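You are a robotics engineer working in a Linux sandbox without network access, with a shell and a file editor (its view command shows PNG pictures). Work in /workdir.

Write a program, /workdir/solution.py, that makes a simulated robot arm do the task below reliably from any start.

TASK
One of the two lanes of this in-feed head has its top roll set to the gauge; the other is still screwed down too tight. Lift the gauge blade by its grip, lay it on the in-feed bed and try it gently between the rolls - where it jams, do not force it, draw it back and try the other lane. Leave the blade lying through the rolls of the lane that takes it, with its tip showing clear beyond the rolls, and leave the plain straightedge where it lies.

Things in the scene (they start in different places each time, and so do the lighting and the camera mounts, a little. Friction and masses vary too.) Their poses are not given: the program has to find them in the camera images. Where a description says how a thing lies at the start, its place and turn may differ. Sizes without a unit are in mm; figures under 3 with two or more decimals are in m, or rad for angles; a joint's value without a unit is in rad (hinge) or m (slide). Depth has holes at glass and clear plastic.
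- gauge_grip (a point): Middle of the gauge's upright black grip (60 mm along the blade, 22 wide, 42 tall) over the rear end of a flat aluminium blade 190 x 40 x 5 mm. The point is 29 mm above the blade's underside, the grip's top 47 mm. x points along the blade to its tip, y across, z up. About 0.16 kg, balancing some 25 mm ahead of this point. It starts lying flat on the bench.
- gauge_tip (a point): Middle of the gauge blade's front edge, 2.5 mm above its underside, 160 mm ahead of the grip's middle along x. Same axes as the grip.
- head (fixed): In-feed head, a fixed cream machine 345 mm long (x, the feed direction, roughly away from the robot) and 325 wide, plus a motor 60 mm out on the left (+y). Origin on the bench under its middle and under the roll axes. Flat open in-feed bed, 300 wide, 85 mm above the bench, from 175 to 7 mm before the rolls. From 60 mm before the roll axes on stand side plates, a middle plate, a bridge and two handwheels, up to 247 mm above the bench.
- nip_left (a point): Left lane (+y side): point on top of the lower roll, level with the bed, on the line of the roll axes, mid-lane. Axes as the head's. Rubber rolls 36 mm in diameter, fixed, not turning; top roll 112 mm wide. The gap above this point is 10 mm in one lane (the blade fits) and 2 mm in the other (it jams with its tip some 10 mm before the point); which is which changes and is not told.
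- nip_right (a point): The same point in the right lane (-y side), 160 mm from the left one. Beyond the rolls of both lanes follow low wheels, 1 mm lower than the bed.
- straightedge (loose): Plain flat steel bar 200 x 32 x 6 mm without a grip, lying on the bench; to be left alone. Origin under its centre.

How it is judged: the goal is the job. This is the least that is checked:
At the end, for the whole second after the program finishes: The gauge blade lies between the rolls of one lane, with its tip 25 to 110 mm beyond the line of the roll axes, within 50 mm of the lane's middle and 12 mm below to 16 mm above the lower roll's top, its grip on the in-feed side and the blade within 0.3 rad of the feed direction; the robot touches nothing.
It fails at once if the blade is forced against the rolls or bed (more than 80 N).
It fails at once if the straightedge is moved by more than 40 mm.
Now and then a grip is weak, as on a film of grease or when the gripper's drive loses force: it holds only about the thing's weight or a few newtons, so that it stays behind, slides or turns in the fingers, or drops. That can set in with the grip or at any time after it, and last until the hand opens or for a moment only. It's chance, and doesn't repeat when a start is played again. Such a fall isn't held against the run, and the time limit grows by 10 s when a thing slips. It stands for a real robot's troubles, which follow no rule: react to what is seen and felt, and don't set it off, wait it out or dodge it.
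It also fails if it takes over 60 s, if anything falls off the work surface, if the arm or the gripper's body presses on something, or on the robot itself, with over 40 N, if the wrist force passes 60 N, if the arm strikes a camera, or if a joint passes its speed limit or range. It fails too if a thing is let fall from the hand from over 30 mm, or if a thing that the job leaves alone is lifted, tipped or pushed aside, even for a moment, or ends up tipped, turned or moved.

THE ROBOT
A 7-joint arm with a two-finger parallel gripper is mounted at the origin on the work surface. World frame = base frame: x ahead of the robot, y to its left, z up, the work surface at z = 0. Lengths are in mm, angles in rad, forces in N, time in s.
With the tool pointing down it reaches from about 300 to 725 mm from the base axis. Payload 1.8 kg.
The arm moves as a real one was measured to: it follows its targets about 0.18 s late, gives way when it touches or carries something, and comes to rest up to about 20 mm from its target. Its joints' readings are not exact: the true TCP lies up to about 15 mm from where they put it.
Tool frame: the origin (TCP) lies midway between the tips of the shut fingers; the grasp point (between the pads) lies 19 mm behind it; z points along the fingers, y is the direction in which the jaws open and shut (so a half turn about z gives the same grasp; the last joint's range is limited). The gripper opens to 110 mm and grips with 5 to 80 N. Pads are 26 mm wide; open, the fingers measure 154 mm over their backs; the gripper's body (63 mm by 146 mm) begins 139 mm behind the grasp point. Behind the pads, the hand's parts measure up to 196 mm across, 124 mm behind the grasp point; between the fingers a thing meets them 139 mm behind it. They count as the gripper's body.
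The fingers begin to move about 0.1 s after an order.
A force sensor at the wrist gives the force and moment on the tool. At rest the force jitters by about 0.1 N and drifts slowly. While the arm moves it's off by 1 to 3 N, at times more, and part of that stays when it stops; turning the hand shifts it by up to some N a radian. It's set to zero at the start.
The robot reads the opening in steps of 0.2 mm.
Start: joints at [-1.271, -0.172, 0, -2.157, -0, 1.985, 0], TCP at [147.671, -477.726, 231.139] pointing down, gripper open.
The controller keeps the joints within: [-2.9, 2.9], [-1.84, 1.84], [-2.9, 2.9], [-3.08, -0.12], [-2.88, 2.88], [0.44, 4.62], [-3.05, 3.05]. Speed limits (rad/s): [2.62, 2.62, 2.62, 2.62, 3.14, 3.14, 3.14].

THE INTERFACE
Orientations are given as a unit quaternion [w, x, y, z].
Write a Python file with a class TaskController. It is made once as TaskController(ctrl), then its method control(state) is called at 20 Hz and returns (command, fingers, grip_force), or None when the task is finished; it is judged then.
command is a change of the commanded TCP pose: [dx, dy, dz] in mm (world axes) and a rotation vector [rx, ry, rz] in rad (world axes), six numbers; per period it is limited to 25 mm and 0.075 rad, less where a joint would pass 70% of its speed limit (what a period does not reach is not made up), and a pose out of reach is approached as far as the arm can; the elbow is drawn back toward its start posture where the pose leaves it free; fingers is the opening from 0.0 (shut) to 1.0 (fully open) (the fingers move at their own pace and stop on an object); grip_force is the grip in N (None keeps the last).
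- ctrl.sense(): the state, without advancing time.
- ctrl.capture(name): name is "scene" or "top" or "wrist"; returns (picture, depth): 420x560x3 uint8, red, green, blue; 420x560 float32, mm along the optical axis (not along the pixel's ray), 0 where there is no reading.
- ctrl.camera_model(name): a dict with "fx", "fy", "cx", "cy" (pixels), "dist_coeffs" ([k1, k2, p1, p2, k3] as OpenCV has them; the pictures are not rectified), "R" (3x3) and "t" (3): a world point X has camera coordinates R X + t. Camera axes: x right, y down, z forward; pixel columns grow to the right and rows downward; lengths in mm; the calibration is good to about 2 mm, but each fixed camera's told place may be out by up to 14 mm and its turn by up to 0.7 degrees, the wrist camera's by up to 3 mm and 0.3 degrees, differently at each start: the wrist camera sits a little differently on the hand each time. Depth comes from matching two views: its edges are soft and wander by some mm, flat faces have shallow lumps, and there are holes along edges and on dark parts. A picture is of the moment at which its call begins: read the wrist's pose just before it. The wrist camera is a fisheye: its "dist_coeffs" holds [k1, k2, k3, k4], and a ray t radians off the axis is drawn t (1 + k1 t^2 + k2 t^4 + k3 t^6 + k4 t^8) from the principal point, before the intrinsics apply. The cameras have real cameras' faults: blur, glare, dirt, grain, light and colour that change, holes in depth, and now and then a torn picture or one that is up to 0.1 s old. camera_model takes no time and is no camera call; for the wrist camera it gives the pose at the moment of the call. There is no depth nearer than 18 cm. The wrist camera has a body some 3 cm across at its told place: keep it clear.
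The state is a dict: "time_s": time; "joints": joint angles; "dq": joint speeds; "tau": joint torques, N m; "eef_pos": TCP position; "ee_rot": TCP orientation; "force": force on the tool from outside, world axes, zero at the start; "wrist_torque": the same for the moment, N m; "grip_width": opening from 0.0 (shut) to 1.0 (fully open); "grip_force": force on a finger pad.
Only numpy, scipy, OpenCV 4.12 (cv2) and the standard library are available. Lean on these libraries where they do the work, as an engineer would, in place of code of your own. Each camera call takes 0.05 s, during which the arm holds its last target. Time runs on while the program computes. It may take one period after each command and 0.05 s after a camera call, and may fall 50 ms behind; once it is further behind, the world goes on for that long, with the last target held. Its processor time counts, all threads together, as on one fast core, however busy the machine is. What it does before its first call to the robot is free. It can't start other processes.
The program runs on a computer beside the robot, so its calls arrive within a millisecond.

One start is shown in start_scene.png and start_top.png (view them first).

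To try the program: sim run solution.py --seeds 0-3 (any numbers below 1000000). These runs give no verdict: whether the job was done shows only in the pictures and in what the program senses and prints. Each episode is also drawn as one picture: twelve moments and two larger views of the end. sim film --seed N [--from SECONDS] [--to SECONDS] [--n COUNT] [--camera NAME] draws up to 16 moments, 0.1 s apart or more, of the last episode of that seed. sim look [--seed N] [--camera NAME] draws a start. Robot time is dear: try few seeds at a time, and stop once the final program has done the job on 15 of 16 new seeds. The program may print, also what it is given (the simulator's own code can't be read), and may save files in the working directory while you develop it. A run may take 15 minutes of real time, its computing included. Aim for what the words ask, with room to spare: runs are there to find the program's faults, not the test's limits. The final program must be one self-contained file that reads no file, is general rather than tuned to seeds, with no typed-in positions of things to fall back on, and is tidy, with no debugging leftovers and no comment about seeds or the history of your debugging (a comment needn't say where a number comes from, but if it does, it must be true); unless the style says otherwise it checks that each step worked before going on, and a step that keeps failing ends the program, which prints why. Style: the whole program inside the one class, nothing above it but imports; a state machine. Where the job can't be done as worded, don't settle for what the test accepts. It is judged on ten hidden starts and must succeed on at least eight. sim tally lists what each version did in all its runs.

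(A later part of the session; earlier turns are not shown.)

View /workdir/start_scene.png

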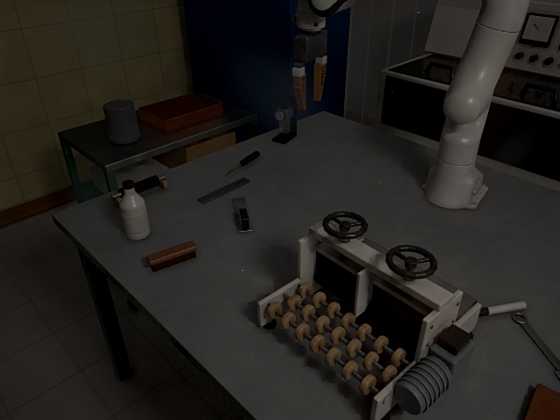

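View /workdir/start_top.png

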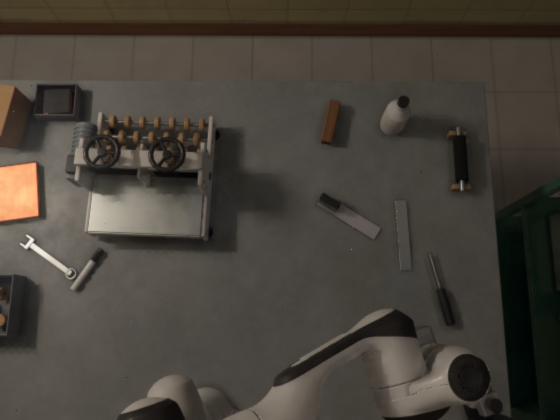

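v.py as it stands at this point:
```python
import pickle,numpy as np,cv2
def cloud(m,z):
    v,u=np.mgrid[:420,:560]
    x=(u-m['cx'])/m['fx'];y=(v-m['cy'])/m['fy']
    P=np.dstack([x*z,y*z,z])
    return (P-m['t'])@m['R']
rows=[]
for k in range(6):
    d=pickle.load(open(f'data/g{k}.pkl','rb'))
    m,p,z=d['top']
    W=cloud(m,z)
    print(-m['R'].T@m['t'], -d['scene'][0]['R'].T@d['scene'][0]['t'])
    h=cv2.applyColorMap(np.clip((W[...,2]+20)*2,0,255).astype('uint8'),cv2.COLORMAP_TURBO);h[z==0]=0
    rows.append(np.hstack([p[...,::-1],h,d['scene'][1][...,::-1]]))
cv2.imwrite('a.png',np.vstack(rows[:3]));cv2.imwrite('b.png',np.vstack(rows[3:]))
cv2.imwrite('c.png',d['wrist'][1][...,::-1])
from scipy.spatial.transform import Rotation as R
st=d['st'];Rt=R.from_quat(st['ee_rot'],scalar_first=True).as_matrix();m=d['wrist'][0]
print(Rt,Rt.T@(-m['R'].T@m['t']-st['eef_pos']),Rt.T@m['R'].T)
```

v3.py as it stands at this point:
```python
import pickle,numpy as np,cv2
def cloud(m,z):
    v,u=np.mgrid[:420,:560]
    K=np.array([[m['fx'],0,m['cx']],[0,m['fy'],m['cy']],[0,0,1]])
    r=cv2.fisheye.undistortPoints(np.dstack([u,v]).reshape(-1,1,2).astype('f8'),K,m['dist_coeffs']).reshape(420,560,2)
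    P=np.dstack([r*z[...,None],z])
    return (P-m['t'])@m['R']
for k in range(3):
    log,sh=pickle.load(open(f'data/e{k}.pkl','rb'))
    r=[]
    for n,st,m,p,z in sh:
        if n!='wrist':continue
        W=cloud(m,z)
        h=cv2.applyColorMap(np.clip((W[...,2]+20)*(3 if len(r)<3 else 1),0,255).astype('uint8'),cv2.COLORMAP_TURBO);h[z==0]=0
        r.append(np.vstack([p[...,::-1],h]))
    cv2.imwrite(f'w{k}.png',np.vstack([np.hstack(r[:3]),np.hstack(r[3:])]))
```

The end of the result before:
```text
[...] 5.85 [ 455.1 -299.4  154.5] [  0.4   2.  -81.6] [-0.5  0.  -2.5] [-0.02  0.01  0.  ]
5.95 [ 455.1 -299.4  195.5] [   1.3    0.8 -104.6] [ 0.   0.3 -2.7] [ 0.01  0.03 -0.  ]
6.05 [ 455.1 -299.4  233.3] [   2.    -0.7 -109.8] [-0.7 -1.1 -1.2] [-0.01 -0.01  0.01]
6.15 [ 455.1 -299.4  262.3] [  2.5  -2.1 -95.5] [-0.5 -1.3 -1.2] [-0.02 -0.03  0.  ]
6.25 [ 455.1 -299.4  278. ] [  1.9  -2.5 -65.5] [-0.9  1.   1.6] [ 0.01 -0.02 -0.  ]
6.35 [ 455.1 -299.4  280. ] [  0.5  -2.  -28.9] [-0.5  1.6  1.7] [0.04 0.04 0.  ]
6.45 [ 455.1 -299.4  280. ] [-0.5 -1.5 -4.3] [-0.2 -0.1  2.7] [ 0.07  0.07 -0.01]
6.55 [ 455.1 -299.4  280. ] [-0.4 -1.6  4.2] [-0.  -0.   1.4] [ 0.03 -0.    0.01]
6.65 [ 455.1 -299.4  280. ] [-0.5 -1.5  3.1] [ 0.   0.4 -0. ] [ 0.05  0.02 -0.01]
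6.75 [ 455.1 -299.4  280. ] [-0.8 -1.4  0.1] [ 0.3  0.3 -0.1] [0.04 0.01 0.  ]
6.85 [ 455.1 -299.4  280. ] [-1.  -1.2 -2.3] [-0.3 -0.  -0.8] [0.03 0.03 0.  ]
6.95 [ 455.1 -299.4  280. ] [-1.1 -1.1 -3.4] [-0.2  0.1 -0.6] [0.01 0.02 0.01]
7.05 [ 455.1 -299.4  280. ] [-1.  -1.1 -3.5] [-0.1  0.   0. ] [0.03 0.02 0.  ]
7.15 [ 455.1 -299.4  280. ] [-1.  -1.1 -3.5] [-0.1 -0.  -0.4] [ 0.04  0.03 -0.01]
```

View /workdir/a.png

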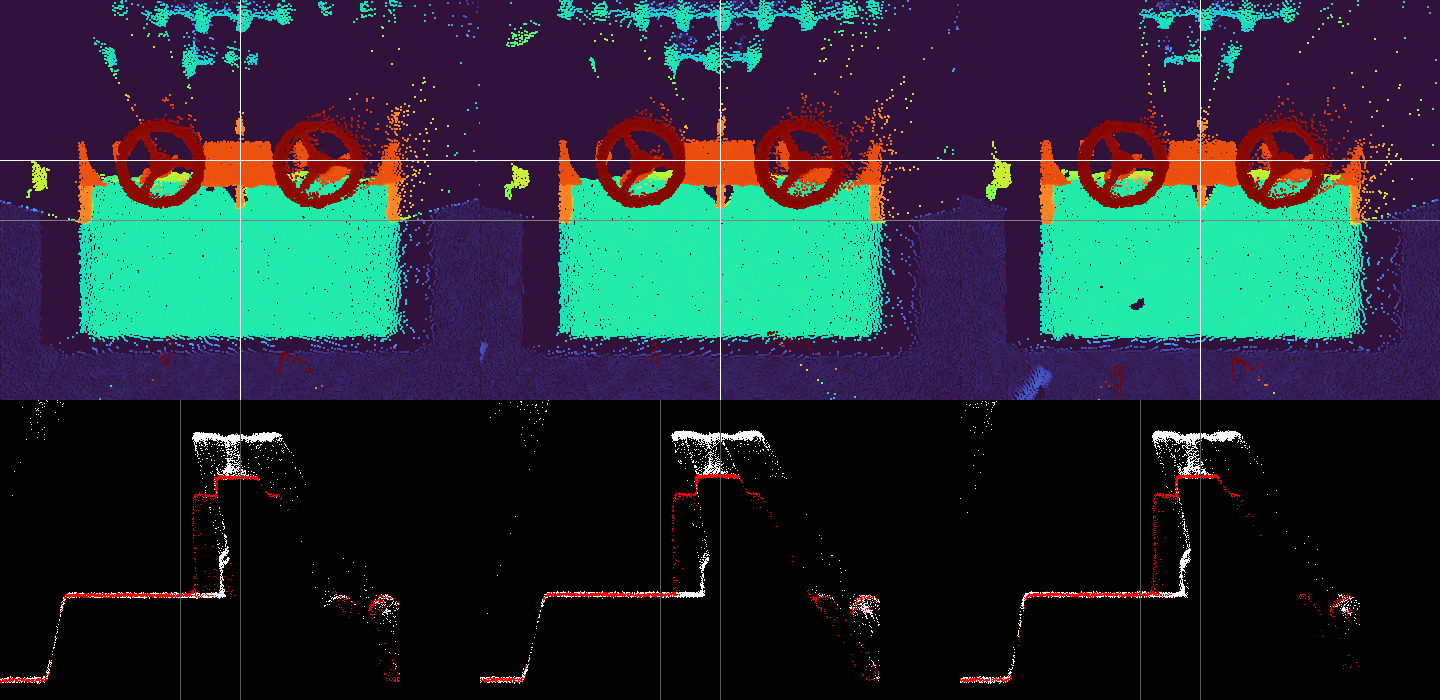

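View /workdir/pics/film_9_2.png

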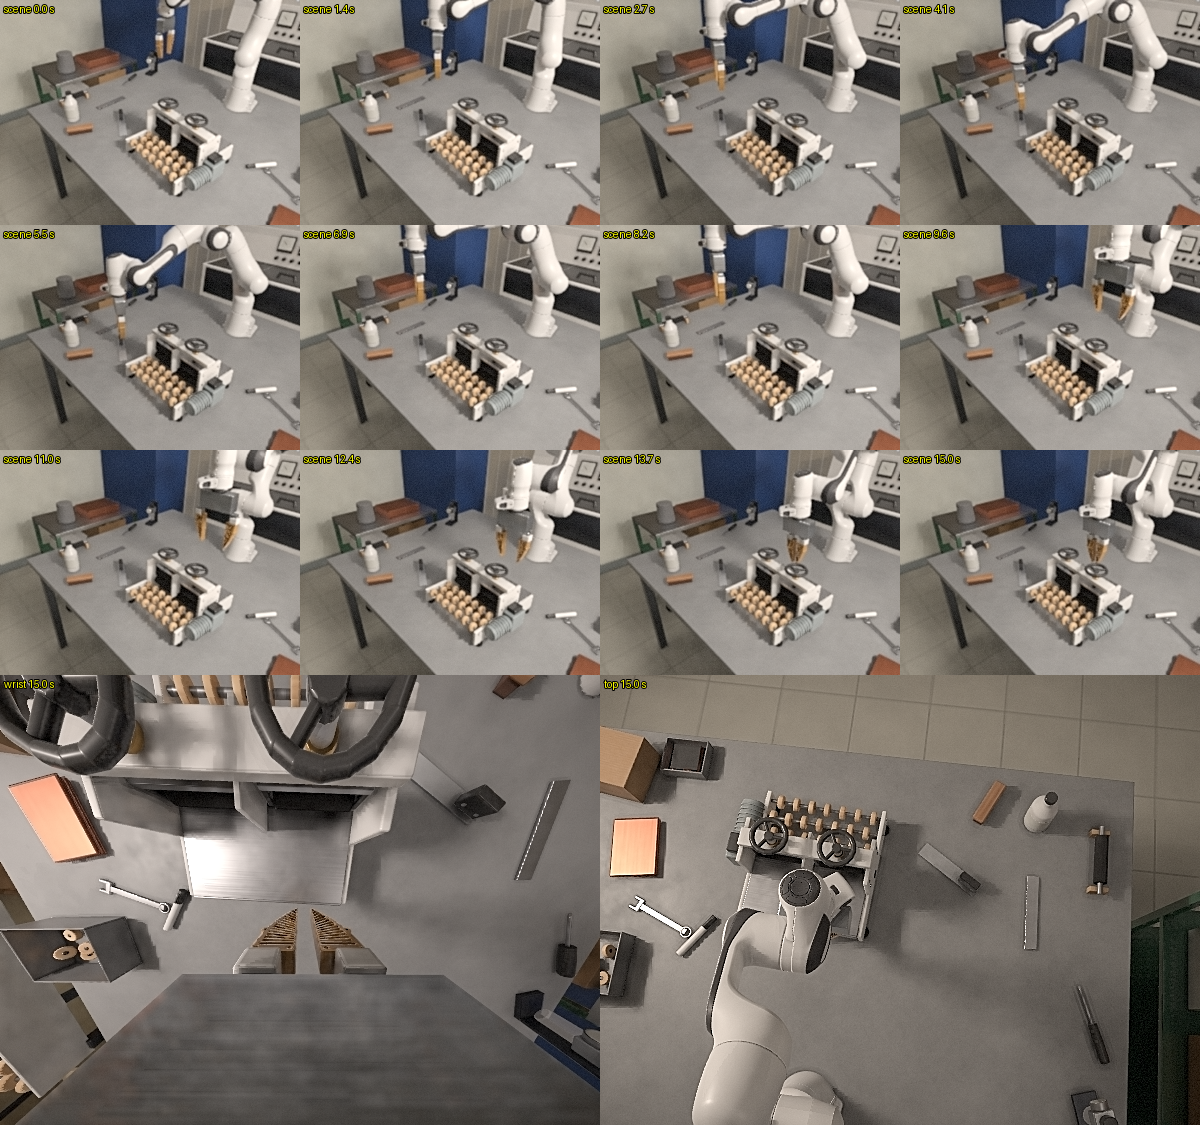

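```bash
cd /workdir; cat > solution.py <<'E'
from collections import Counter, deque
from types import SimpleNamespace

import cv2
import numpy as np
from scipy import ndimage
from scipy.spatial.transform import Rotation


class TaskController:
    """Picks up the gauge blade and leaves it through the rolls of the lane that takes it.

    A state machine. Each state is a generator that yields once per control period and
    returns the name of the next state; raising Divert leaves a state half-way.

        survey -> inspect -> grasp -> lift -> carry -> align -> lay -> feed -> release -> inspect
        jam:   feed -> withdraw -> carry (other lane)
        slip:  set_down or release -> inspect (the gauge is found again and regrasped)

    Units are mm, rad, N and s. Positions are those the joint readings give; every wrist
    picture is turned about the TCP until the bench is level, which takes out their tilt.
    """

    PERIOD = 0.05

    # Gauge: lengths from the grip's middle, heights from the blade's underside.
    TIP, BLADE_WIDTH, BLADE_THICK = 160.0, 40.0, 5.0
    GRIP_LENGTH, GRIP_WIDTH, GRIP_TOP = 60.0, 22.0, 47.0
    PINCH_AHEAD, PINCH_HEIGHT = 16.0, 13.0  # the TCP's place, close to the balance point

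    # Head: x from the roll axes, y from its middle.
    BED_HEIGHT, BED_FRONT, BED_HALF_WIDTH = 85.0, -175.0, 150.0
    PLATES_FRONT, LANE_Y = -60.0, 80.0
    TIP_CLEAR, TIP_LAID, TIP_RESTED, TIP_PAST_NIP, TIP_GOAL = -80.0, -32.0, -20.0, 8.0, 57.0

    # Robot.
    STROKE, GRIP_FIRM, GRIP_LIGHT = 110.0, 50.0, 5.0
    REACH, WRIST_TURN, LAG = (310.0, 715.0), 2.93, 0.22
    TOUCH_FORCE, JAM_FORCE, BUMP_FORCE = 2.5, 9.0, 18.0
    CARRY_GAP = 25.0

    MAX_VISITS = {"survey": 3, "inspect": 14, "grasp": 6, "feed": 7, "align": 8, "carry": 8}

    class Divert(Exception):
        """Leaves the running state. Its arguments are the next state and the reason."""

    def __init__(self, ctrl):
        cv2.setNumThreads(1)
        self.ctrl = ctrl
        self.rng = np.random.default_rng(0)
        self.rays, self.in_view = self.wrist_rays(ctrl.camera_model("wrist"))
        self.now = ctrl.sense()

        # Wanted pose, and the servo that holds the arm to it.
        self.sent_pos, self.sent_rot = self.now["eef_pos"].copy(), self.read_rot(self.now)
        self.pos, self.yaw = self.sent_pos.copy(), self.heading(self.sent_rot.apply([1, 0, 0]))
        self.tilt = self.level = Rotation.identity()
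        self.home = self.pos.copy(), self.yaw
        self.trim, self.error = np.zeros(6), np.zeros(6)
        self.trail = deque(maxlen=9)
        self.fingers, self.grip = 1.0, self.GRIP_FIRM
        self.tare = np.zeros(3)
        self.holding = self.sliding = False

        # What is known of the scene.
        self.floor = 0.0
        self.head = self.gauge = self.hold = self.first_hold = self.lane = None
        self.hints, self.jams = [], Counter()

        self.visits = Counter()
        self.enter("survey")

    # ------------------------------------------------------------------ state machine

    def control(self, state):
        self.now = state
        while self.state not in ("done", "failed"):
            try:
                next(self.steps)
                return self.servo(), self.fingers, self.grip
            except StopIteration as end:
                self.enter(end.value)
            except self.Divert as divert:
                self.report(divert.args[1])
                self.enter(divert.args[0])
        return None

    def enter(self, state):
        self.visits[state] += 1
        if self.visits[state] > self.MAX_VISITS.get(state, np.inf):
            self.report(f"giving up: step '{state}' has been tried too often")
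            state = "failed"
        self.state, self.sliding = state, False
        if state not in ("done", "failed"):
            self.steps = getattr(self, "state_" + state)()

    def report(self, text):
        print(f"{self.now['time_s']:5.1f} s {self.state}: {text}")

    def state_survey(self):
        """Find the head and anything like the gauge's grip in the top camera's picture."""
        if np.linalg.norm(self.pos - self.home[0]) > 1:
            yield from self.move([*self.pos[:2], 280])
            yield from self.move([*self.home[0][:2], 280], self.home[1])
            yield from self.wait(0.3)
        for _ in range(4):
            cloud, valid = self.top_cloud()
            head = self.find_head(cloud, valid, 0.0, tolerance=8)
            if head is not None:
                self.head = head
                self.hints = self.find_grips(cloud, valid)
                if self.hints:
                    yield from self.visit_hint()
                    return "inspect"
            yield
        raise self.Divert("failed", "giving up: the top camera shows no head or no gauge")

    def visit_hint(self):
        spot = self.hints.pop(0)
        if self.over_head(spot, 60):
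            spot = self.from_head(self.BED_FRONT - 30, 0)
        target = self.reachable([*spot[:2], 190])
        if self.crosses_head(self.pos, target):
            target[2] = 280
            yield from self.move([*self.pos[:2], 280])
        yield from self.move(target, self.heading(target))

    def state_inspect(self):
        """Measure the lying gauge with the wrist camera: done, or to be (re)grasped."""
        yield from self.settle(6)
        for _ in range(3):
            self.gauge = self.find_gauge(*self.look())
            if self.gauge is not None:
                break
            yield
        else:
            if not self.hints:
                raise self.Divert("survey", "no upright gauge in view")
            yield from self.visit_hint()
            return "inspect"

        tip, skew = self.gauge_in_head()
        if (self.gauge.on_bed and abs(tip[0] - self.TIP_GOAL) < 20
                and abs(abs(tip[1]) - self.LANE_Y) < 30 and abs(skew) < 0.15):
            self.report(f"the blade lies through the {self.lane_name(tip[1])} lane, "
                        f"its tip {tip[0]:.0f} mm beyond the rolls")
            return "done"

        vantage = self.reachable(self.gauge.base - 35 * self.gauge.axis + [0, 0, 105])
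        yaw = self.wrist_yaw(vantage, self.heading(self.gauge.axis))
        if abs(yaw - self.yaw) < 0.4 and np.linalg.norm(vantage - self.pos) < 130:
            return "grasp"
        if self.crosses_head(self.pos, vantage):
            yield from self.move([*self.pos[:2], 280])
            yield from self.move([*vantage[:2], 280], yaw)
        yield from self.move(vantage, yaw)
        return "inspect"

    def state_grasp(self):
        """Pinch the grip from above, with the wrist camera on the tip's side."""
        gauge = self.gauge
        pinch = gauge.base + self.PINCH_AHEAD * gauge.axis + self.PINCH_HEIGHT * gauge.up
        tilt = self.turn_onto([0, 0, 1], gauge.up if gauge.up[2] < 0.995 else [0, 0, 1])
        # Where the last joint cannot turn far enough, the closing jaws square the gauge up.
        yaw = self.wrist_yaw(pinch, self.heading(tilt.inv().apply(gauge.axis)))
        self.fingers, self.grip = 0.55, self.GRIP_FIRM
        yield from self.move(pinch + 52 * gauge.up, yaw, tilt)
        yield from self.settle(4)
        yield from self.move(pinch, speed=90)
        yield from self.settle(1.5)
        self.fingers = 0.0
        yield from self.wait_for_fingers()
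        if abs(self.opening() - self.GRIP_WIDTH) > 6:
            raise self.Divert("release", f"the jaws closed to {self.opening():.0f} mm, not on the grip")
        self.holding = True
        self.pos = self.now["eef_pos"].copy()

        tip, skew = self.gauge_in_head()
        if gauge.on_bed and tip[0] > self.TIP_CLEAR:
            # The rolls may hide the tip, so the hold is taken from the pose just measured.
            pinched = np.dot(self.pos - gauge.base, gauge.axis)
            self.first_hold = self.hold = SimpleNamespace(
                reach=self.TIP - pinched, drop=self.pos[2] - gauge.base[2], pitch=0.0)
            lane = np.sign(tip[1])
            lined_up = abs(tip[1] - lane * self.LANE_Y) < 25 and abs(skew) < 0.12
            if lined_up and (tip[0] > self.TIP_PAST_NIP or self.jams[lane] <= self.jams[-lane]):
                self.lane = lane
                return "feed"
            return "withdraw"
        self.first_hold = self.hold = yield from self.measure_hold()
        return "lift"

    def state_lift(self):
        """Raise the gauge a little and see that it has come along unshifted."""
        yield from self.move(self.pos + [0, 0, 22], speed=80)
        yield from self.wait(0.3)
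        self.hold = yield from self.measure_hold()
        if self.has_slipped():
            raise self.Divert("set_down", "the gauge shifted in the fingers")
        return "carry"

    def state_carry(self):
        """Bring the blade over the bed, in line with the lane that has jammed least."""
        here = self.to_head(self.pos)
        self.lane = min((-1.0, 1.0), key=lambda lane: (self.jams[lane], -lane * here[1]))
        x = self.TIP_CLEAR - self.hold.reach
        height = self.carry_height()
        upright = Rotation.identity()
        if self.pos[2] < height - 10:
            yield from self.move([*self.pos[:2], height], tilt=upright, speed=200, watch=self.mind_blade)
        if here[0] > x + 15:
            # Back out alongside the head until the blade can swing clear of its plates.
            corner = self.from_head(x, here[1], height)
            yield from self.move(corner, self.wrist_yaw(corner, self.yaw, unwrap=False),
                                 upright, watch=self.mind_blade)
        stage = self.from_head(x, self.lane * self.LANE_Y, self.carry_height())
        yield from self.move(stage, self.wrist_yaw(stage, self.head.yaw), upright, watch=self.mind_blade)
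        return "align"

    def state_align(self):
        """Measure the bed and the blade from close by, then line the blade up, level, with the lane."""
        yield from self.settle(6)
        for _ in range(4):
            self.look()
            if self.head.fresh:
                break
            yield
        else:
            raise self.Divert("failed", "giving up: the wrist camera does not show the bed")
        self.hold = yield from self.measure_hold()
        yaw = self.wrist_yaw(self.pos, self.head.yaw)
        lane_y = self.lane * self.LANE_Y
        if self.has_slipped():
            self.report("the gauge shifted in the fingers")
            spot = self.from_head(self.TIP_RESTED - self.hold.reach, lane_y, self.carry_height())
            yield from self.move(spot, yaw, speed=120)
            yield from self.settle(2)
            return "set_down"
        across = [-np.sin(yaw), np.cos(yaw), 0]
        tilt = Rotation.from_rotvec(-self.hold.pitch * np.array(across))
        spot = self.from_head(self.TIP_LAID - self.hold.reach, lane_y, self.head.bed + self.hold.drop + 7)
        yield from self.move(spot, yaw, tilt, speed=100)
        yield from self.settle(1.5, turn=0.006)
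        return "lay"

    def state_lay(self):
        """Lower the blade until the bed is felt."""
        if not (yield from self.lower(18, 14, self.TOUCH_FORCE)):
            raise self.Divert("set_down", "the bed was not felt under the blade")
        self.hold = yield from self.measure_hold()
        if self.has_slipped():
            raise self.Divert("set_down", "the gauge shifted in the fingers")
        return "feed"

    def state_feed(self):
        """Slide the blade along the bed, slowly at the nip, and stop at the first resistance."""
        self.sliding = True
        forward = np.array([np.cos(self.yaw), np.sin(self.yaw), 0])
        start_push = self.force() @ forward
        deadline = self.now["time_s"] + 8
        while self.now["time_s"] < deadline:
            tip = self.tip_x(self.now["eef_pos"])
            resistance = start_push - self.force() @ forward
            if resistance > self.JAM_FORCE:
                if tip > self.TIP_GOAL - 15:
                    break
                self.jams[self.lane] += 1
                raise self.Divert("withdraw", f"the {self.lane_name(self.lane)} lane jams "
                                              f"with the tip at {tip:.0f} mm")
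            if abs(tip - self.TIP_GOAL) < 4:
                break
            speed = 16 if tip < self.TIP_PAST_NIP else 45
            left = self.TIP_GOAL - self.tip_x(self.pos)
            self.pos = self.pos + forward * np.clip(left, -speed * self.PERIOD, speed * self.PERIOD)
            yield from self.tick()
        self.pos[:2] = self.now["eef_pos"][:2]
        yield from self.wait(0.2)
        return "release"

    def state_withdraw(self):
        """Draw the blade straight back until it is clear of the rolls and the plates."""
        self.sliding = True
        self.pos[:2] = self.now["eef_pos"][:2]
        back = -np.array([np.cos(self.yaw), np.sin(self.yaw), 0])
        distance = self.tip_x(self.pos) - self.TIP_LAID
        if distance > 0:
            yield from self.move(self.pos + distance * back, speed=60, limit=2 * self.BUMP_FORCE)
            yield from self.wait(0.25)
        self.hold = yield from self.measure_hold()
        if self.has_slipped():
            self.report("the gauge shifted in the fingers")
            spot = self.pos + (self.tip_x(self.pos) - self.TIP_RESTED) * back
            yield from self.move(spot, speed=40)
            return "set_down"
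        self.sliding = False
        distance = self.tip_x(self.pos) - self.TIP_CLEAR
        yield from self.move(self.pos + distance * back + [0, 0, self.CARRY_GAP - 5], speed=120)
        return "carry"

    def state_set_down(self):
        """Press a shifted gauge flat on what is under it, letting it turn in a light grip."""
        yield from self.wait(0.2)
        yield from self.lower(150, 30, self.TOUCH_FORCE)
        self.grip = self.GRIP_LIGHT
        yield from self.lower(80, 20, 2 * self.TOUCH_FORCE)
        return "release"

    def state_release(self):
        """Open the hand and back away to where the gauge can be seen."""
        self.holding = False
        self.pos = self.now["eef_pos"].copy()
        self.fingers = max(0.55, self.now["grip_width"])
        yield from self.wait_for_fingers()
        height = max(self.pos[2] + 60, self.floor + 190)
        yield from self.move([*self.pos[:2], self.pos[2] + 55], limit=np.inf)
        self.fingers = 1.0
        here = self.to_head(self.pos)
        x = min(here[0], self.BED_FRONT - 20) if self.over_head(self.pos, 20) else here[0]
        yield from self.move(self.reachable(self.from_head(x, here[1], height)), tilt=Rotation.identity())
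        self.hints = []
        return "inspect"

    # ------------------------------------------------------------------ the gauge in the hand

    def measure_hold(self):
        for _ in range(4):
            hold = self.find_held_blade()
            if hold is not None:
                return hold
            yield from self.tick()
        raise self.Divert("set_down", "the blade is not seen in the hand")

    def has_slipped(self):
        now, first = self.hold, self.first_hold
        return (abs(now.pitch - first.pitch) > 0.05 or abs(now.reach - first.reach) > 8
                or abs(now.drop - first.drop) > 5)

    def mind_blade(self):
        """While carrying: how far the hand must be raised for a drooping tip to clear the bed."""
        self.hold = self.find_held_blade() or self.hold
        return self.carry_height()

    def carry_height(self):
        droop = max(0.0, self.hold.reach * np.sin(self.hold.pitch))
        return self.floor + self.BED_HEIGHT + self.CARRY_GAP + self.hold.drop + droop

    def tip_x(self, tcp):
        return self.to_head(tcp)[0] + self.hold.reach * np.cos(self.yaw - self.head.yaw)

    def gauge_in_head(self):
        """The lying gauge's tip in the head's frame, and its angle to the feed direction."""
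        tip = self.to_head(self.gauge.base + self.TIP * self.gauge.axis)
        return tip, self.wrap(self.heading(self.gauge.axis) - self.head.yaw)

    # ------------------------------------------------------------------ motion

    def servo(self):
        """The command that brings the arm to the wanted pose; a slow trim takes out sag and friction."""
        rot = self.level.inv() * self.tilt * Rotation.from_euler("xz", [np.pi, self.yaw])
        time = self.now["time_s"]
        self.trail.append((time, self.pos.copy(), rot))
        self.error = self.pose_error(self.pos, rot)

        _, old_pos, old_rot = self.trail[0]
        if np.linalg.norm(self.pos - old_pos) < 25 and (rot * old_rot.inv()).magnitude() < 0.05:
            _, due_pos, due_rot = min(self.trail, key=lambda past: abs(time - self.LAG - past[0]))
            most = np.repeat([6.0, 0.03], 3)
            self.trim += np.repeat([2.2, 3.0], 3) * self.PERIOD * np.clip(
                self.pose_error(due_pos, due_rot), -most, most)
        if self.sliding:
            self.trim[2] += 2.0 * self.PERIOD * np.clip(self.force()[2] - self.TOUCH_FORCE, 0, 5)
        most = np.repeat([25.0, 0.06], 3)
        self.trim = np.clip(self.trim, -most, most)

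        shift = self.capped(self.pos + self.trim[:3] - self.sent_pos, 24)
        turn = self.capped((Rotation.from_rotvec(self.trim[3:]) * rot * self.sent_rot.inv()).as_rotvec(), 0.074)
        self.sent_pos = self.sent_pos + shift
        self.sent_rot = Rotation.from_rotvec(turn) * self.sent_rot
        return np.r_[shift, turn]

    def pose_error(self, pos, rot):
        return np.r_[pos - self.now["eef_pos"], (rot * self.read_rot(self.now).inv()).as_rotvec()]

    def tick(self):
        """Let one period pass, and notice if the gauge has left the fingers."""
        yield
        if self.holding and self.opening() < self.GRIP_WIDTH - 8:
            raise self.Divert("release", "the gauge has slipped out of the fingers")

    def wait(self, seconds):
        for _ in range(round(seconds / self.PERIOD)):
            yield from self.tick()

    def wait_for_fingers(self):
        yield from self.wait(0.25)
        for _ in range(30):
            before = self.opening()
            yield from self.wait(0.1)
            if abs(self.opening() - before) < 0.5:
                return

    def settle(self, distance, turn=0.03):
        """Wait, for a limited time, until the arm rests close to the wanted pose."""
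        for _ in range(30):
            before = self.now["eef_pos"]
            yield from self.tick()
            if (np.linalg.norm(self.error[:3]) < distance and np.linalg.norm(self.error[3:5]) < turn
                    and abs(self.error[5]) < 0.03 and np.linalg.norm(self.now["eef_pos"] - before) < 0.5):
                return

    def move(self, pos, yaw=None, tilt=None, speed=320.0, watch=None, limit=BUMP_FORCE):
        """Straight move with soft ends that backs off from a bump.

        watch is called every few periods and returns the least height to keep from then on.
        """
        start, start_yaw, start_tilt = self.pos.copy(), self.yaw, self.tilt
        shift = np.asarray(pos, float) - start
        turn = 0.0 if yaw is None else yaw - start_yaw
        lean = np.zeros(3) if tilt is None else (tilt * start_tilt.inv()).as_rotvec()
        seconds = max(np.linalg.norm(shift) / speed, abs(turn) / 1.25, np.linalg.norm(lean) / 0.6)
        pace = np.convolve(np.ones(int(seconds / self.PERIOD) + 1), np.hanning(10)[1:-1])
        start_force, raised, wanted = self.force(), 0.0, 0.0
        for count, part in enumerate(np.cumsum(pace) / pace.sum()):
            if watch is not None and count % 5 == 4:
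                wanted = max(wanted, watch() - pos[2])
            while True:
                raised = min(wanted, raised + 8)
                self.pos = start + part * shift + [0, 0, raised]
                self.yaw = start_yaw + part * turn
                self.tilt = Rotation.from_rotvec(part * lean) * start_tilt
                yield from self.tick()
                if raised >= wanted:
                    break
            push = self.force() - start_force
            if np.linalg.norm(push) > limit:
                self.pos = self.now["eef_pos"] + self.capped(push, 5)
                yield from self.wait(0.4)
                raise self.Divert("set_down" if self.holding else "release", "bumped into something")

    def lower(self, distance, speed, force):
        """Go down until something pushes back; says whether it did."""
        self.sliding = False
        self.tare = self.now["force"].copy()
        for _ in range(int(distance / speed / self.PERIOD)):
            self.pos = self.pos - [0, 0, speed * self.PERIOD]
            yield from self.tick()
            if self.force()[2] > force:
                self.pos[2] = self.now["eef_pos"][2]
                self.trail.clear()
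                self.sliding = True
                return True
        return False

    def force(self):
        return self.now["force"] - self.tare

    def opening(self):
        return self.now["grip_width"] * self.STROKE

    def wrist_yaw(self, pos, yaw, unwrap=True):
        """The hand's yaw nearest to the given one that keeps the last joint in range at pos."""
        bearing = self.heading(pos)
        twist = self.wrap(yaw - bearing) if unwrap else yaw - bearing
        return bearing + np.clip(twist, -self.WRIST_TURN, self.WRIST_TURN)

    def reachable(self, pos):
        radius = np.hypot(pos[0], pos[1])
        return np.r_[np.asarray(pos[:2]) * np.clip(radius, *self.REACH) / radius, pos[2]]

    # ------------------------------------------------------------------ cameras

    @staticmethod
    def wrist_rays(model):
        """Each fisheye pixel's ray at unit depth, and which are near enough the axis to use."""
        matrix = np.array([[model["fx"], 0, model["cx"]], [0, model["fy"], model["cy"]], [0, 0, 1]])
        pixels = np.dstack(np.meshgrid(np.arange(560.0), np.arange(420.0)))
        flat = cv2.fisheye.undistortPoints(pixels, matrix, np.asarray(model["dist_coeffs"], float))
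        rays = np.dstack([flat, np.ones((420, 560))]).astype(np.float32)
        return rays, np.linalg.norm(flat, axis=2) < np.tan(1.1)

    def wrist_cloud(self):
        """Robot state, points in the tool frame, which are valid, and which lie off depth edges."""
        state, model = self.ctrl.sense(), self.ctrl.camera_model("wrist")
        depth = cv2.medianBlur(self.ctrl.capture("wrist")[1], 3)
        to_tool = self.read_rot(state).as_matrix().T
        turn = to_tool @ model["R"].T
        offset = -turn @ model["t"] - to_tool @ state["eef_pos"]
        cloud = cv2.transform(self.rays * depth[..., None], np.c_[turn, offset])
        valid = (depth > 0) & self.in_view
        smooth = valid & (cv2.morphologyEx(depth, cv2.MORPH_GRADIENT, np.ones((3, 3))) < 9)
        return state, cloud, valid, smooth

    def look(self):
        """A wrist cloud levelled on the bench; updates the level, the bench's height and the head."""
        state, cloud, valid, smooth = self.wrist_cloud()
        valid &= ~((cloud[..., 2] < 6) & (np.abs(cloud[..., 0]) < 25) & (np.abs(cloud[..., 1]) < 100))
        smooth &= valid
        tcp, rot = state["eef_pos"], self.read_rot(state)
        near = rot.apply(cloud[::5, ::5][smooth[::5, ::5]])
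        near = near[(np.abs(near[:, 2] + tcp[2]) < 40) & (np.hypot(near[:, 0], near[:, 1]) < 350)]
        if len(near) > 200:
            normal, centre = self.fit_plane(near, 1.5)
            if normal[2] > 0.995:
                self.level = self.turn_onto(normal, [0, 0, 1])
                self.floor = tcp[2] + normal @ centre
        cloud = cv2.transform(cloud, np.c_[(self.level * rot).as_matrix(), tcp])

        self.head.fresh = False
        here = self.to_head(tcp)
        if self.BED_FRONT - 120 < here[0] < self.BED_FRONT + 15 and abs(here[1]) < self.BED_HALF_WIDTH:
            head = self.find_head(cloud, smooth, self.floor, tolerance=3)
            if (head is not None and np.linalg.norm(head.origin - self.head.origin) < 60
                    and abs(head.yaw - self.head.yaw) < 0.1):
                self.head = head
        return cloud, valid, smooth

    def top_cloud(self):
        """The top camera's points, their heights taken from the bench it sees."""
        model = self.ctrl.camera_model("top")
        depth = cv2.medianBlur(self.ctrl.capture("top")[1], 3)
        rows, cols = np.indices(depth.shape)
        points = np.dstack([(cols - model["cx"]) / model["fx"] * depth,
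                            (rows - model["cy"]) / model["fy"] * depth, depth])
        cloud = cv2.transform(points, np.c_[model["R"].T, -model["R"].T @ model["t"]])
        valid = depth > 0
        bench = cloud[::6, ::6][(valid & (np.abs(cloud[..., 2]) < 50))[::6, ::6]]
        if len(bench) > 200:
            normal, centre = self.fit_plane(bench, 5)
            cloud[..., 2] = cv2.transform(cloud, np.r_[normal, -normal @ centre][None])
        return cloud, valid

    def find_head(self, cloud, valid, floor, tolerance):
        """The head's pose from its bed: the largest flat patch at the bed's height."""
        flat = valid & (np.abs(cloud[..., 2] - floor - self.BED_HEIGHT) < tolerance)
        patch = cv2.morphologyEx(flat.astype(np.uint8), cv2.MORPH_CLOSE, np.ones((3, 3)))
        labels, count = ndimage.label(cv2.morphologyEx(patch, cv2.MORPH_OPEN, np.ones((5, 5))))
        if count == 0:
            return None
        bed = cloud[flat & (labels == np.bincount(labels[labels > 0]).argmax())]
        angle = np.radians(cv2.minAreaRect(bed[:, :2].astype(np.float32))[2])
        yaw = (angle + np.pi / 4) % (np.pi / 2) - np.pi / 4
        axes = Rotation.from_euler("z", yaw).as_matrix()[:2, :2]
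        low, high = np.percentile(bed[:, :2] @ axes, [0.3, 99.7], axis=0)
        depth, width = high - low
        if not (100 < depth < 200 and abs(width - 2 * self.BED_HALF_WIDTH - 10) < 30):
            return None
        origin = axes @ [low[0] - self.BED_FRONT, (low[1] + high[1]) / 2]
        return SimpleNamespace(origin=origin, yaw=yaw, axes=axes, bed=float(np.median(bed[:, 2])), fresh=True)

    def loose_things(self, cloud, floor, least):
        """Which points stand on the bench or on the open bed and are no part of the head."""
        x, y = self.to_head(cloud)
        height = cloud[..., 2] - floor
        open_bed = (x < self.PLATES_FRONT - 8) | ((x < -25) & (np.abs(np.abs(y) - self.LANE_Y) < 55))
        on_bed = open_bed & (height > self.BED_HEIGHT + least)
        return (height < self.BED_HEIGHT + 70) & np.where(self.over_head(cloud, 10), on_bed, height > least)

    def find_grips(self, cloud, valid):
        """Places within reach of bumps in the top cloud, those most like the grip first."""
        standing = valid & self.loose_things(cloud, 0.0, 18)
        labels, _ = ndimage.label(ndimage.binary_closing(standing, iterations=2))
        found = []
        for label, box in enumerate(ndimage.find_objects(labels), 1):
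            points = cloud[box][(labels[box] == label) & standing[box]]
            if len(points) < 40:
                continue
            centre, size, _ = cv2.minAreaRect(points[:, :2].astype(np.float32))
            top = np.percentile(points[:, 2], 90) - self.BED_HEIGHT * self.over_head(np.array(centre), 0)
            misfit = (abs(max(size) - self.GRIP_LENGTH) / 2 + abs(min(size) - self.GRIP_WIDTH) / 2
                      + abs(top - self.GRIP_TOP))
            if misfit < 60 and self.REACH[0] - 80 < np.hypot(*centre) < self.REACH[1] + 80:
                found.append((misfit, centre))
        return [np.array(centre) for _, centre in sorted(found)[:3]]

    def find_gauge(self, cloud, valid, smooth):
        """The gauge's pose among the loose things in a levelled wrist cloud, or None."""
        tcp = self.now["eef_pos"]
        loose = valid & self.loose_things(cloud, self.floor, 2.8)
        loose &= np.hypot(cloud[..., 0] - tcp[0], cloud[..., 1] - tcp[1]) < 350
        solid = cv2.morphologyEx(loose.astype(np.uint8), cv2.MORPH_OPEN, np.ones((3, 3)))
        labels, _ = ndimage.label(cv2.dilate(solid, np.ones((9, 9))))
        usable = smooth & (solid > 0)
        for label, box in enumerate(ndimage.find_objects(labels), 1):
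            points = cloud[box][(labels[box] == label) & usable[box]]
            gauge = self.fit_gauge(points.astype(float)) if len(points) > 400 else None
            if gauge is not None:
                return gauge
        return None

    def fit_gauge(self, points):
        """Read points as a blade with the grip's top above one end; None if they are not that."""
        up, centre = self.fit_plane(points, 1.5)
        height = (points - centre) @ up
        blade = points[np.abs(height) < 2]
        top = points[np.abs(height - self.GRIP_TOP + self.BLADE_THICK) < 3.5]
        if up[2] < 0.7 or len(top) < 60 or len(blade) < 200:
            return None
        frame = self.turn_onto([0, 0, 1], up).as_matrix()
        middle = np.median(top, axis=0)
        top, blade = ((top - middle) @ frame)[:, :2], ((blade - middle) @ frame)[:, :2]
        top = top[np.linalg.norm(top, axis=1) < 45]
        if len(top) < 60:
            return None

        def on_blade(flat, angle, margin):
            along, across = (flat @ [[np.cos(angle), -np.sin(angle)], [np.sin(angle), np.cos(angle)]]).T
            return (along > 40) & (along < self.TIP + 10) & (np.abs(across) < self.BLADE_WIDTH / 2 + margin)

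        sample = blade[::len(blade) // 500 + 1]
        angle = max(np.arange(-np.pi, np.pi, 0.06), key=lambda a: on_blade(sample, a, 0).sum())
        for _ in range(3):
            axes = Rotation.from_euler("z", angle).as_matrix()[:2, :2]
            low, high = np.percentile(top @ axes, [1, 99], axis=0)
            grip = axes @ (low + high) / 2
            ahead = (blade - grip)[on_blade(blade - grip, angle, 7)]
            if len(ahead) < 100:
                return None
            angle = self.heading(ahead.mean(axis=0))
        length, width = high - low
        blade_width = np.ptp(np.percentile(ahead @ axes[:, 1], [1, 99]))
        if (abs(length - self.GRIP_LENGTH + 5) > 12 or abs(width - self.GRIP_WIDTH + 3) > 8
                or abs(blade_width - self.BLADE_WIDTH) > 15):
            return None
        base = middle + frame[:, :2] @ grip
        base -= ((base - centre) @ up + self.BLADE_THICK) * up
        on_bed = abs(base[2] - self.floor - self.BED_HEIGHT) < 8 and up[2] > 0.99
        return SimpleNamespace(base=base, axis=frame @ [np.cos(angle), np.sin(angle), 0], up=up, on_bed=on_bed)

    def find_held_blade(self):
        """How the blade sits in the hand, or None.

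        reach is from the TCP to the tip along the blade, drop from the TCP to the blade's
        underside, and pitch is how far the tip hangs down.
        """
        _, cloud, _, smooth = self.wrist_cloud()
        strip = cloud[smooth & (np.abs(cloud[..., 1]) < 13)].astype(float)
        strip = strip[(strip[:, 0] > 25) & (strip[:, 0] < 190) & (strip[:, 2] > -60) & (strip[:, 2] < 120)]
        near = strip[np.hypot(strip[:, 0], strip[:, 2]) < 125]
        if len(near) < 300:
            return None
        down, centre = self.fit_plane(near, 1.5)
        pitch = np.arctan2(-down[0], down[2])
        drop = down @ centre + self.BLADE_THICK
        along = strip[np.abs((strip - centre) @ down) < 2] @ [np.cos(pitch), 0, np.sin(pitch)]
        counts, edges = np.histogram(along, np.arange(0, 230, 3))
        last = np.flatnonzero(counts > 0.3 * np.median(counts[counts > 0]))[-1]
        reach = along[along < edges[last + 1] + 1].max()
        if abs(down[1]) > 0.2 or not (-5 < drop < 50 and 100 < reach < 200):
            return None
        return SimpleNamespace(reach=reach, drop=drop, pitch=pitch)

    # ------------------------------------------------------------------ geometry

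    def fit_plane(self, points, tolerance):
        """The plane through most of the points (RANSAC): its normal, toward +z, and a point on it."""
        sample = points[::len(points) // 1500 + 1]
        a, b, c = sample[self.rng.integers(len(sample), size=(3, 80))]
        normals = np.cross(b - a, c - a)
        lengths = np.linalg.norm(normals, axis=1)
        gaps = np.einsum("pk,nk->np", sample, normals) - np.sum(a * normals, axis=1)[:, None]
        agree = np.abs(gaps) < tolerance * lengths[:, None]
        inliers = agree[agree.sum(axis=1).argmax()]
        for _ in range(3):
            centre = sample[inliers].mean(axis=0)
            normal = np.linalg.eigh(np.cov(sample[inliers].T))[1][:, 0]
            inliers = np.abs((sample - centre) @ normal) < tolerance
        return np.copysign(1, normal[2]) * normal, centre

    def to_head(self, points):
        """x and y of points in the head's frame."""
        dx, dy = points[..., 0] - self.head.origin[0], points[..., 1] - self.head.origin[1]
        (xx, xy), (yx, yy) = self.head.axes
        return np.array([dx * xx + dy * yx, dx * xy + dy * yy])

    def from_head(self, x, y, z=0.0):
        return np.r_[self.head.origin + self.head.axes @ [x, y], z]

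    def over_head(self, points, margin):
        """Which points are over the head's outline, motor included."""
        x, y = self.to_head(points)
        left = np.where(x > self.PLATES_FRONT, 225, 163)
        return (x > self.BED_FRONT - margin) & (x < 170 + margin) & (y > -163 - margin) & (y < left + margin)

    def crosses_head(self, start, end):
        """Whether the fingers would pass close to the head's tall part between two places."""
        path = np.linspace(start[:2], end[:2], 20)
        return np.any(self.over_head(path, 70) & (self.to_head(path)[0] > self.PLATES_FRONT - 50))

    @staticmethod
    def lane_name(y):
        return "left" if y > 0 else "right"

    @staticmethod
    def read_rot(state):
        return Rotation.from_quat(np.roll(state["ee_rot"], -1))

    @staticmethod
    def turn_onto(vector, target):
        return Rotation.align_vectors([target], [vector])[0]

    @staticmethod
    def heading(vector):
        return np.arctan2(vector[1], vector[0])

    @staticmethod
    def wrap(angle):
        return (angle + np.pi) % (2 * np.pi) - np.pi

    @staticmethod
    def capped(vector, length):
        return vector * min(1.0, length / max(np.linalg.norm(vector), 1e-9))
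E
cat > off.py <<'E'
import pickle,numpy as np,time
from solution import TaskController as T
np.set_printoptions(precision=3,suppress=True,linewidth=200)
class F:
    def sense(s): return s.st
    def camera_model(s,n): return s.d[n][0]
    def capture(s,n): return s.d[n][1:]
if __name__=='__main__':
  for k in range(6):
    f=F();f.d=pickle.load(open(f'data/g{k}.pkl','rb'));f.st=f.d['st']
    t0=time.process_time();c=T(f);t1=time.process_time()
    cl,v=c.top_cloud();c.head=c.find_head(cl,v,0,8);print(c.head.origin,c.head.yaw,c.find_grips(cl,v),t1-t0,time.process_time()-t1)
  for k in range(3):
    log,sh=pickle.load(open(f'data/e{k}.pkl','rb'))
    for n,st,m,p,z in sh:
        f.d[n]=(m,p,z);f.st=c.now=st;t1=time.process_time()
        if n=='top':cl,v=c.top_cloud();c.head=c.find_head(cl,v,0,8);print(c.head.origin,c.head.yaw,c.find_grips(cl,v))
        if n=='wrist':
            g=c.find_gauge(*c.look());print('  ',round(c.floor,1),c.head.fresh,c.head.origin,round(c.head.yaw,3),g and (g.base,round(c.heading(g.axis),3),g.up),round(time.process_time()-t1,3))
E
python3 off.py
```

```text
[555.374 113.273] 0.16695741367589123 [array([ 458.104, -302.99 ]), array([623.246, 372.001]), array([ 240.829, -668.191])] 0.03406477699999999 0.027682231
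[605.241  54.846] -0.10092781320155009 [array([729.85 , 289.606]), array([ 611.729, -352.236]), array([ 216.554, -717.496])] 0.020094486000000078 0.021313645999999853
[668.229  66.49 ] -0.16895986114427863 [array([ 561.589, -233.46 ]), array([ 221.394, -646.584])] 0.01936659499999993 0.023770098000000184
[621.943 138.733] -0.04303335426431776 [array([ 443.785, -263.359]), array([588.64 ,  28.794]), array([ 212.63 , -589.971])] 0.0224154270000001 0.022768467999999986
[670.58  181.531] -0.09318254180327301 [array([ 457.454, -496.63 ]), array([ 216.721, -649.373])] 0.02228088699999997 0.02194539700000009
[703.242  50.494] -0.13687010158936896 [array([ 578.558, -221.441]), array([591.803, 250.381]), array([ 226.058, -630.703])] 0.02069042500000018 0.021089185999999982
[558.52  116.789] 0.18543891940320045 [array([ 456.88 , -300.804]), array([ 240.83, -668.19])]
   6.9 False [558.52  116.789] 0.185 (array([ 455.111, -299.529,    6.615]), np.float64(-0.4), array([0.002, 0.004, 1.   ])) 0.024
   6.6 False [558.52  116.789] 0.185 (array([ 457.103, -298.197,    6.439]), np.float64(-0.394), array([-0.001, -0.003,  1.   ])) 0.021
   6.4 False [558.52  116.789] 0.185 (array([ 457.682, -297.935,    6.502]), np.float64(-0.391), array([ 0.001, -0.002,  1.   ])) 0.021
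   6.6 True [566.028 120.118] 0.164 None 0.021
   6.1 True [566.328 122.211] 0.158 None 0.02
   5.6 True [564.613 123.543] 0.167 None 0.021
[605.916  56.943] -0.08223348761362992 [array([ 610.039, -353.887]), array([ 223.03 , -713.185]), array([349.868, 373.096])]
   3.9 False [605.916  56.943] -0.082 (array([ 598.508, -367.963,    4.191]), np.float64(0.996), array([0.003, 0.003, 1.   ])) 0.022
   4.4 False [605.916  56.943] -0.082 (array([ 599.999, -366.295,    4.343]), np.float64(0.993), array([0.   , 0.001, 1.   ])) 0.024
   4.6 False [605.916  56.943] -0.082 (array([ 600.915, -366.941,    4.539]), np.float64(0.996), array([-0.001,  0.002,  1.   ])) 0.021
   2.0 True [600.841  45.979] -0.075 None 0.017
   2.2 True [601.127  49.586] -0.064 None 0.02
   2.2 True [599.815  48.332] -0.069 None 0.018
[621.967 144.38 ] -0.010563295305744624 [array([ 444.837, -262.229]), array([591.878,  48.425]), array([ 220.111, -601.038])]
   4.0 False [621.967 144.38 ] -0.011 (array([ 448.562, -287.902,    4.089]), np.float64(-1.338), array([0.016, 0.001, 1.   ])) 0.018
   4.1 False [621.967 144.38 ] -0.011 (array([ 450.573, -287.125,    4.175]), np.float64(-1.327), array([ 0.005, -0.   ,  1.   ])) 0.02
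   4.2 False [621.967 144.38 ] -0.011 (array([ 451.131, -286.827,    4.103]), np.float64(-1.326), array([0.006, 0.001, 1.   ])) 0.022
   3.7 True [634.365 118.987] -0.03 None 0.021
   3.7 True [635.201 121.248] -0.025 None 0.022
   3.7 True [633.382 121.901] -0.029 None 0.02
```

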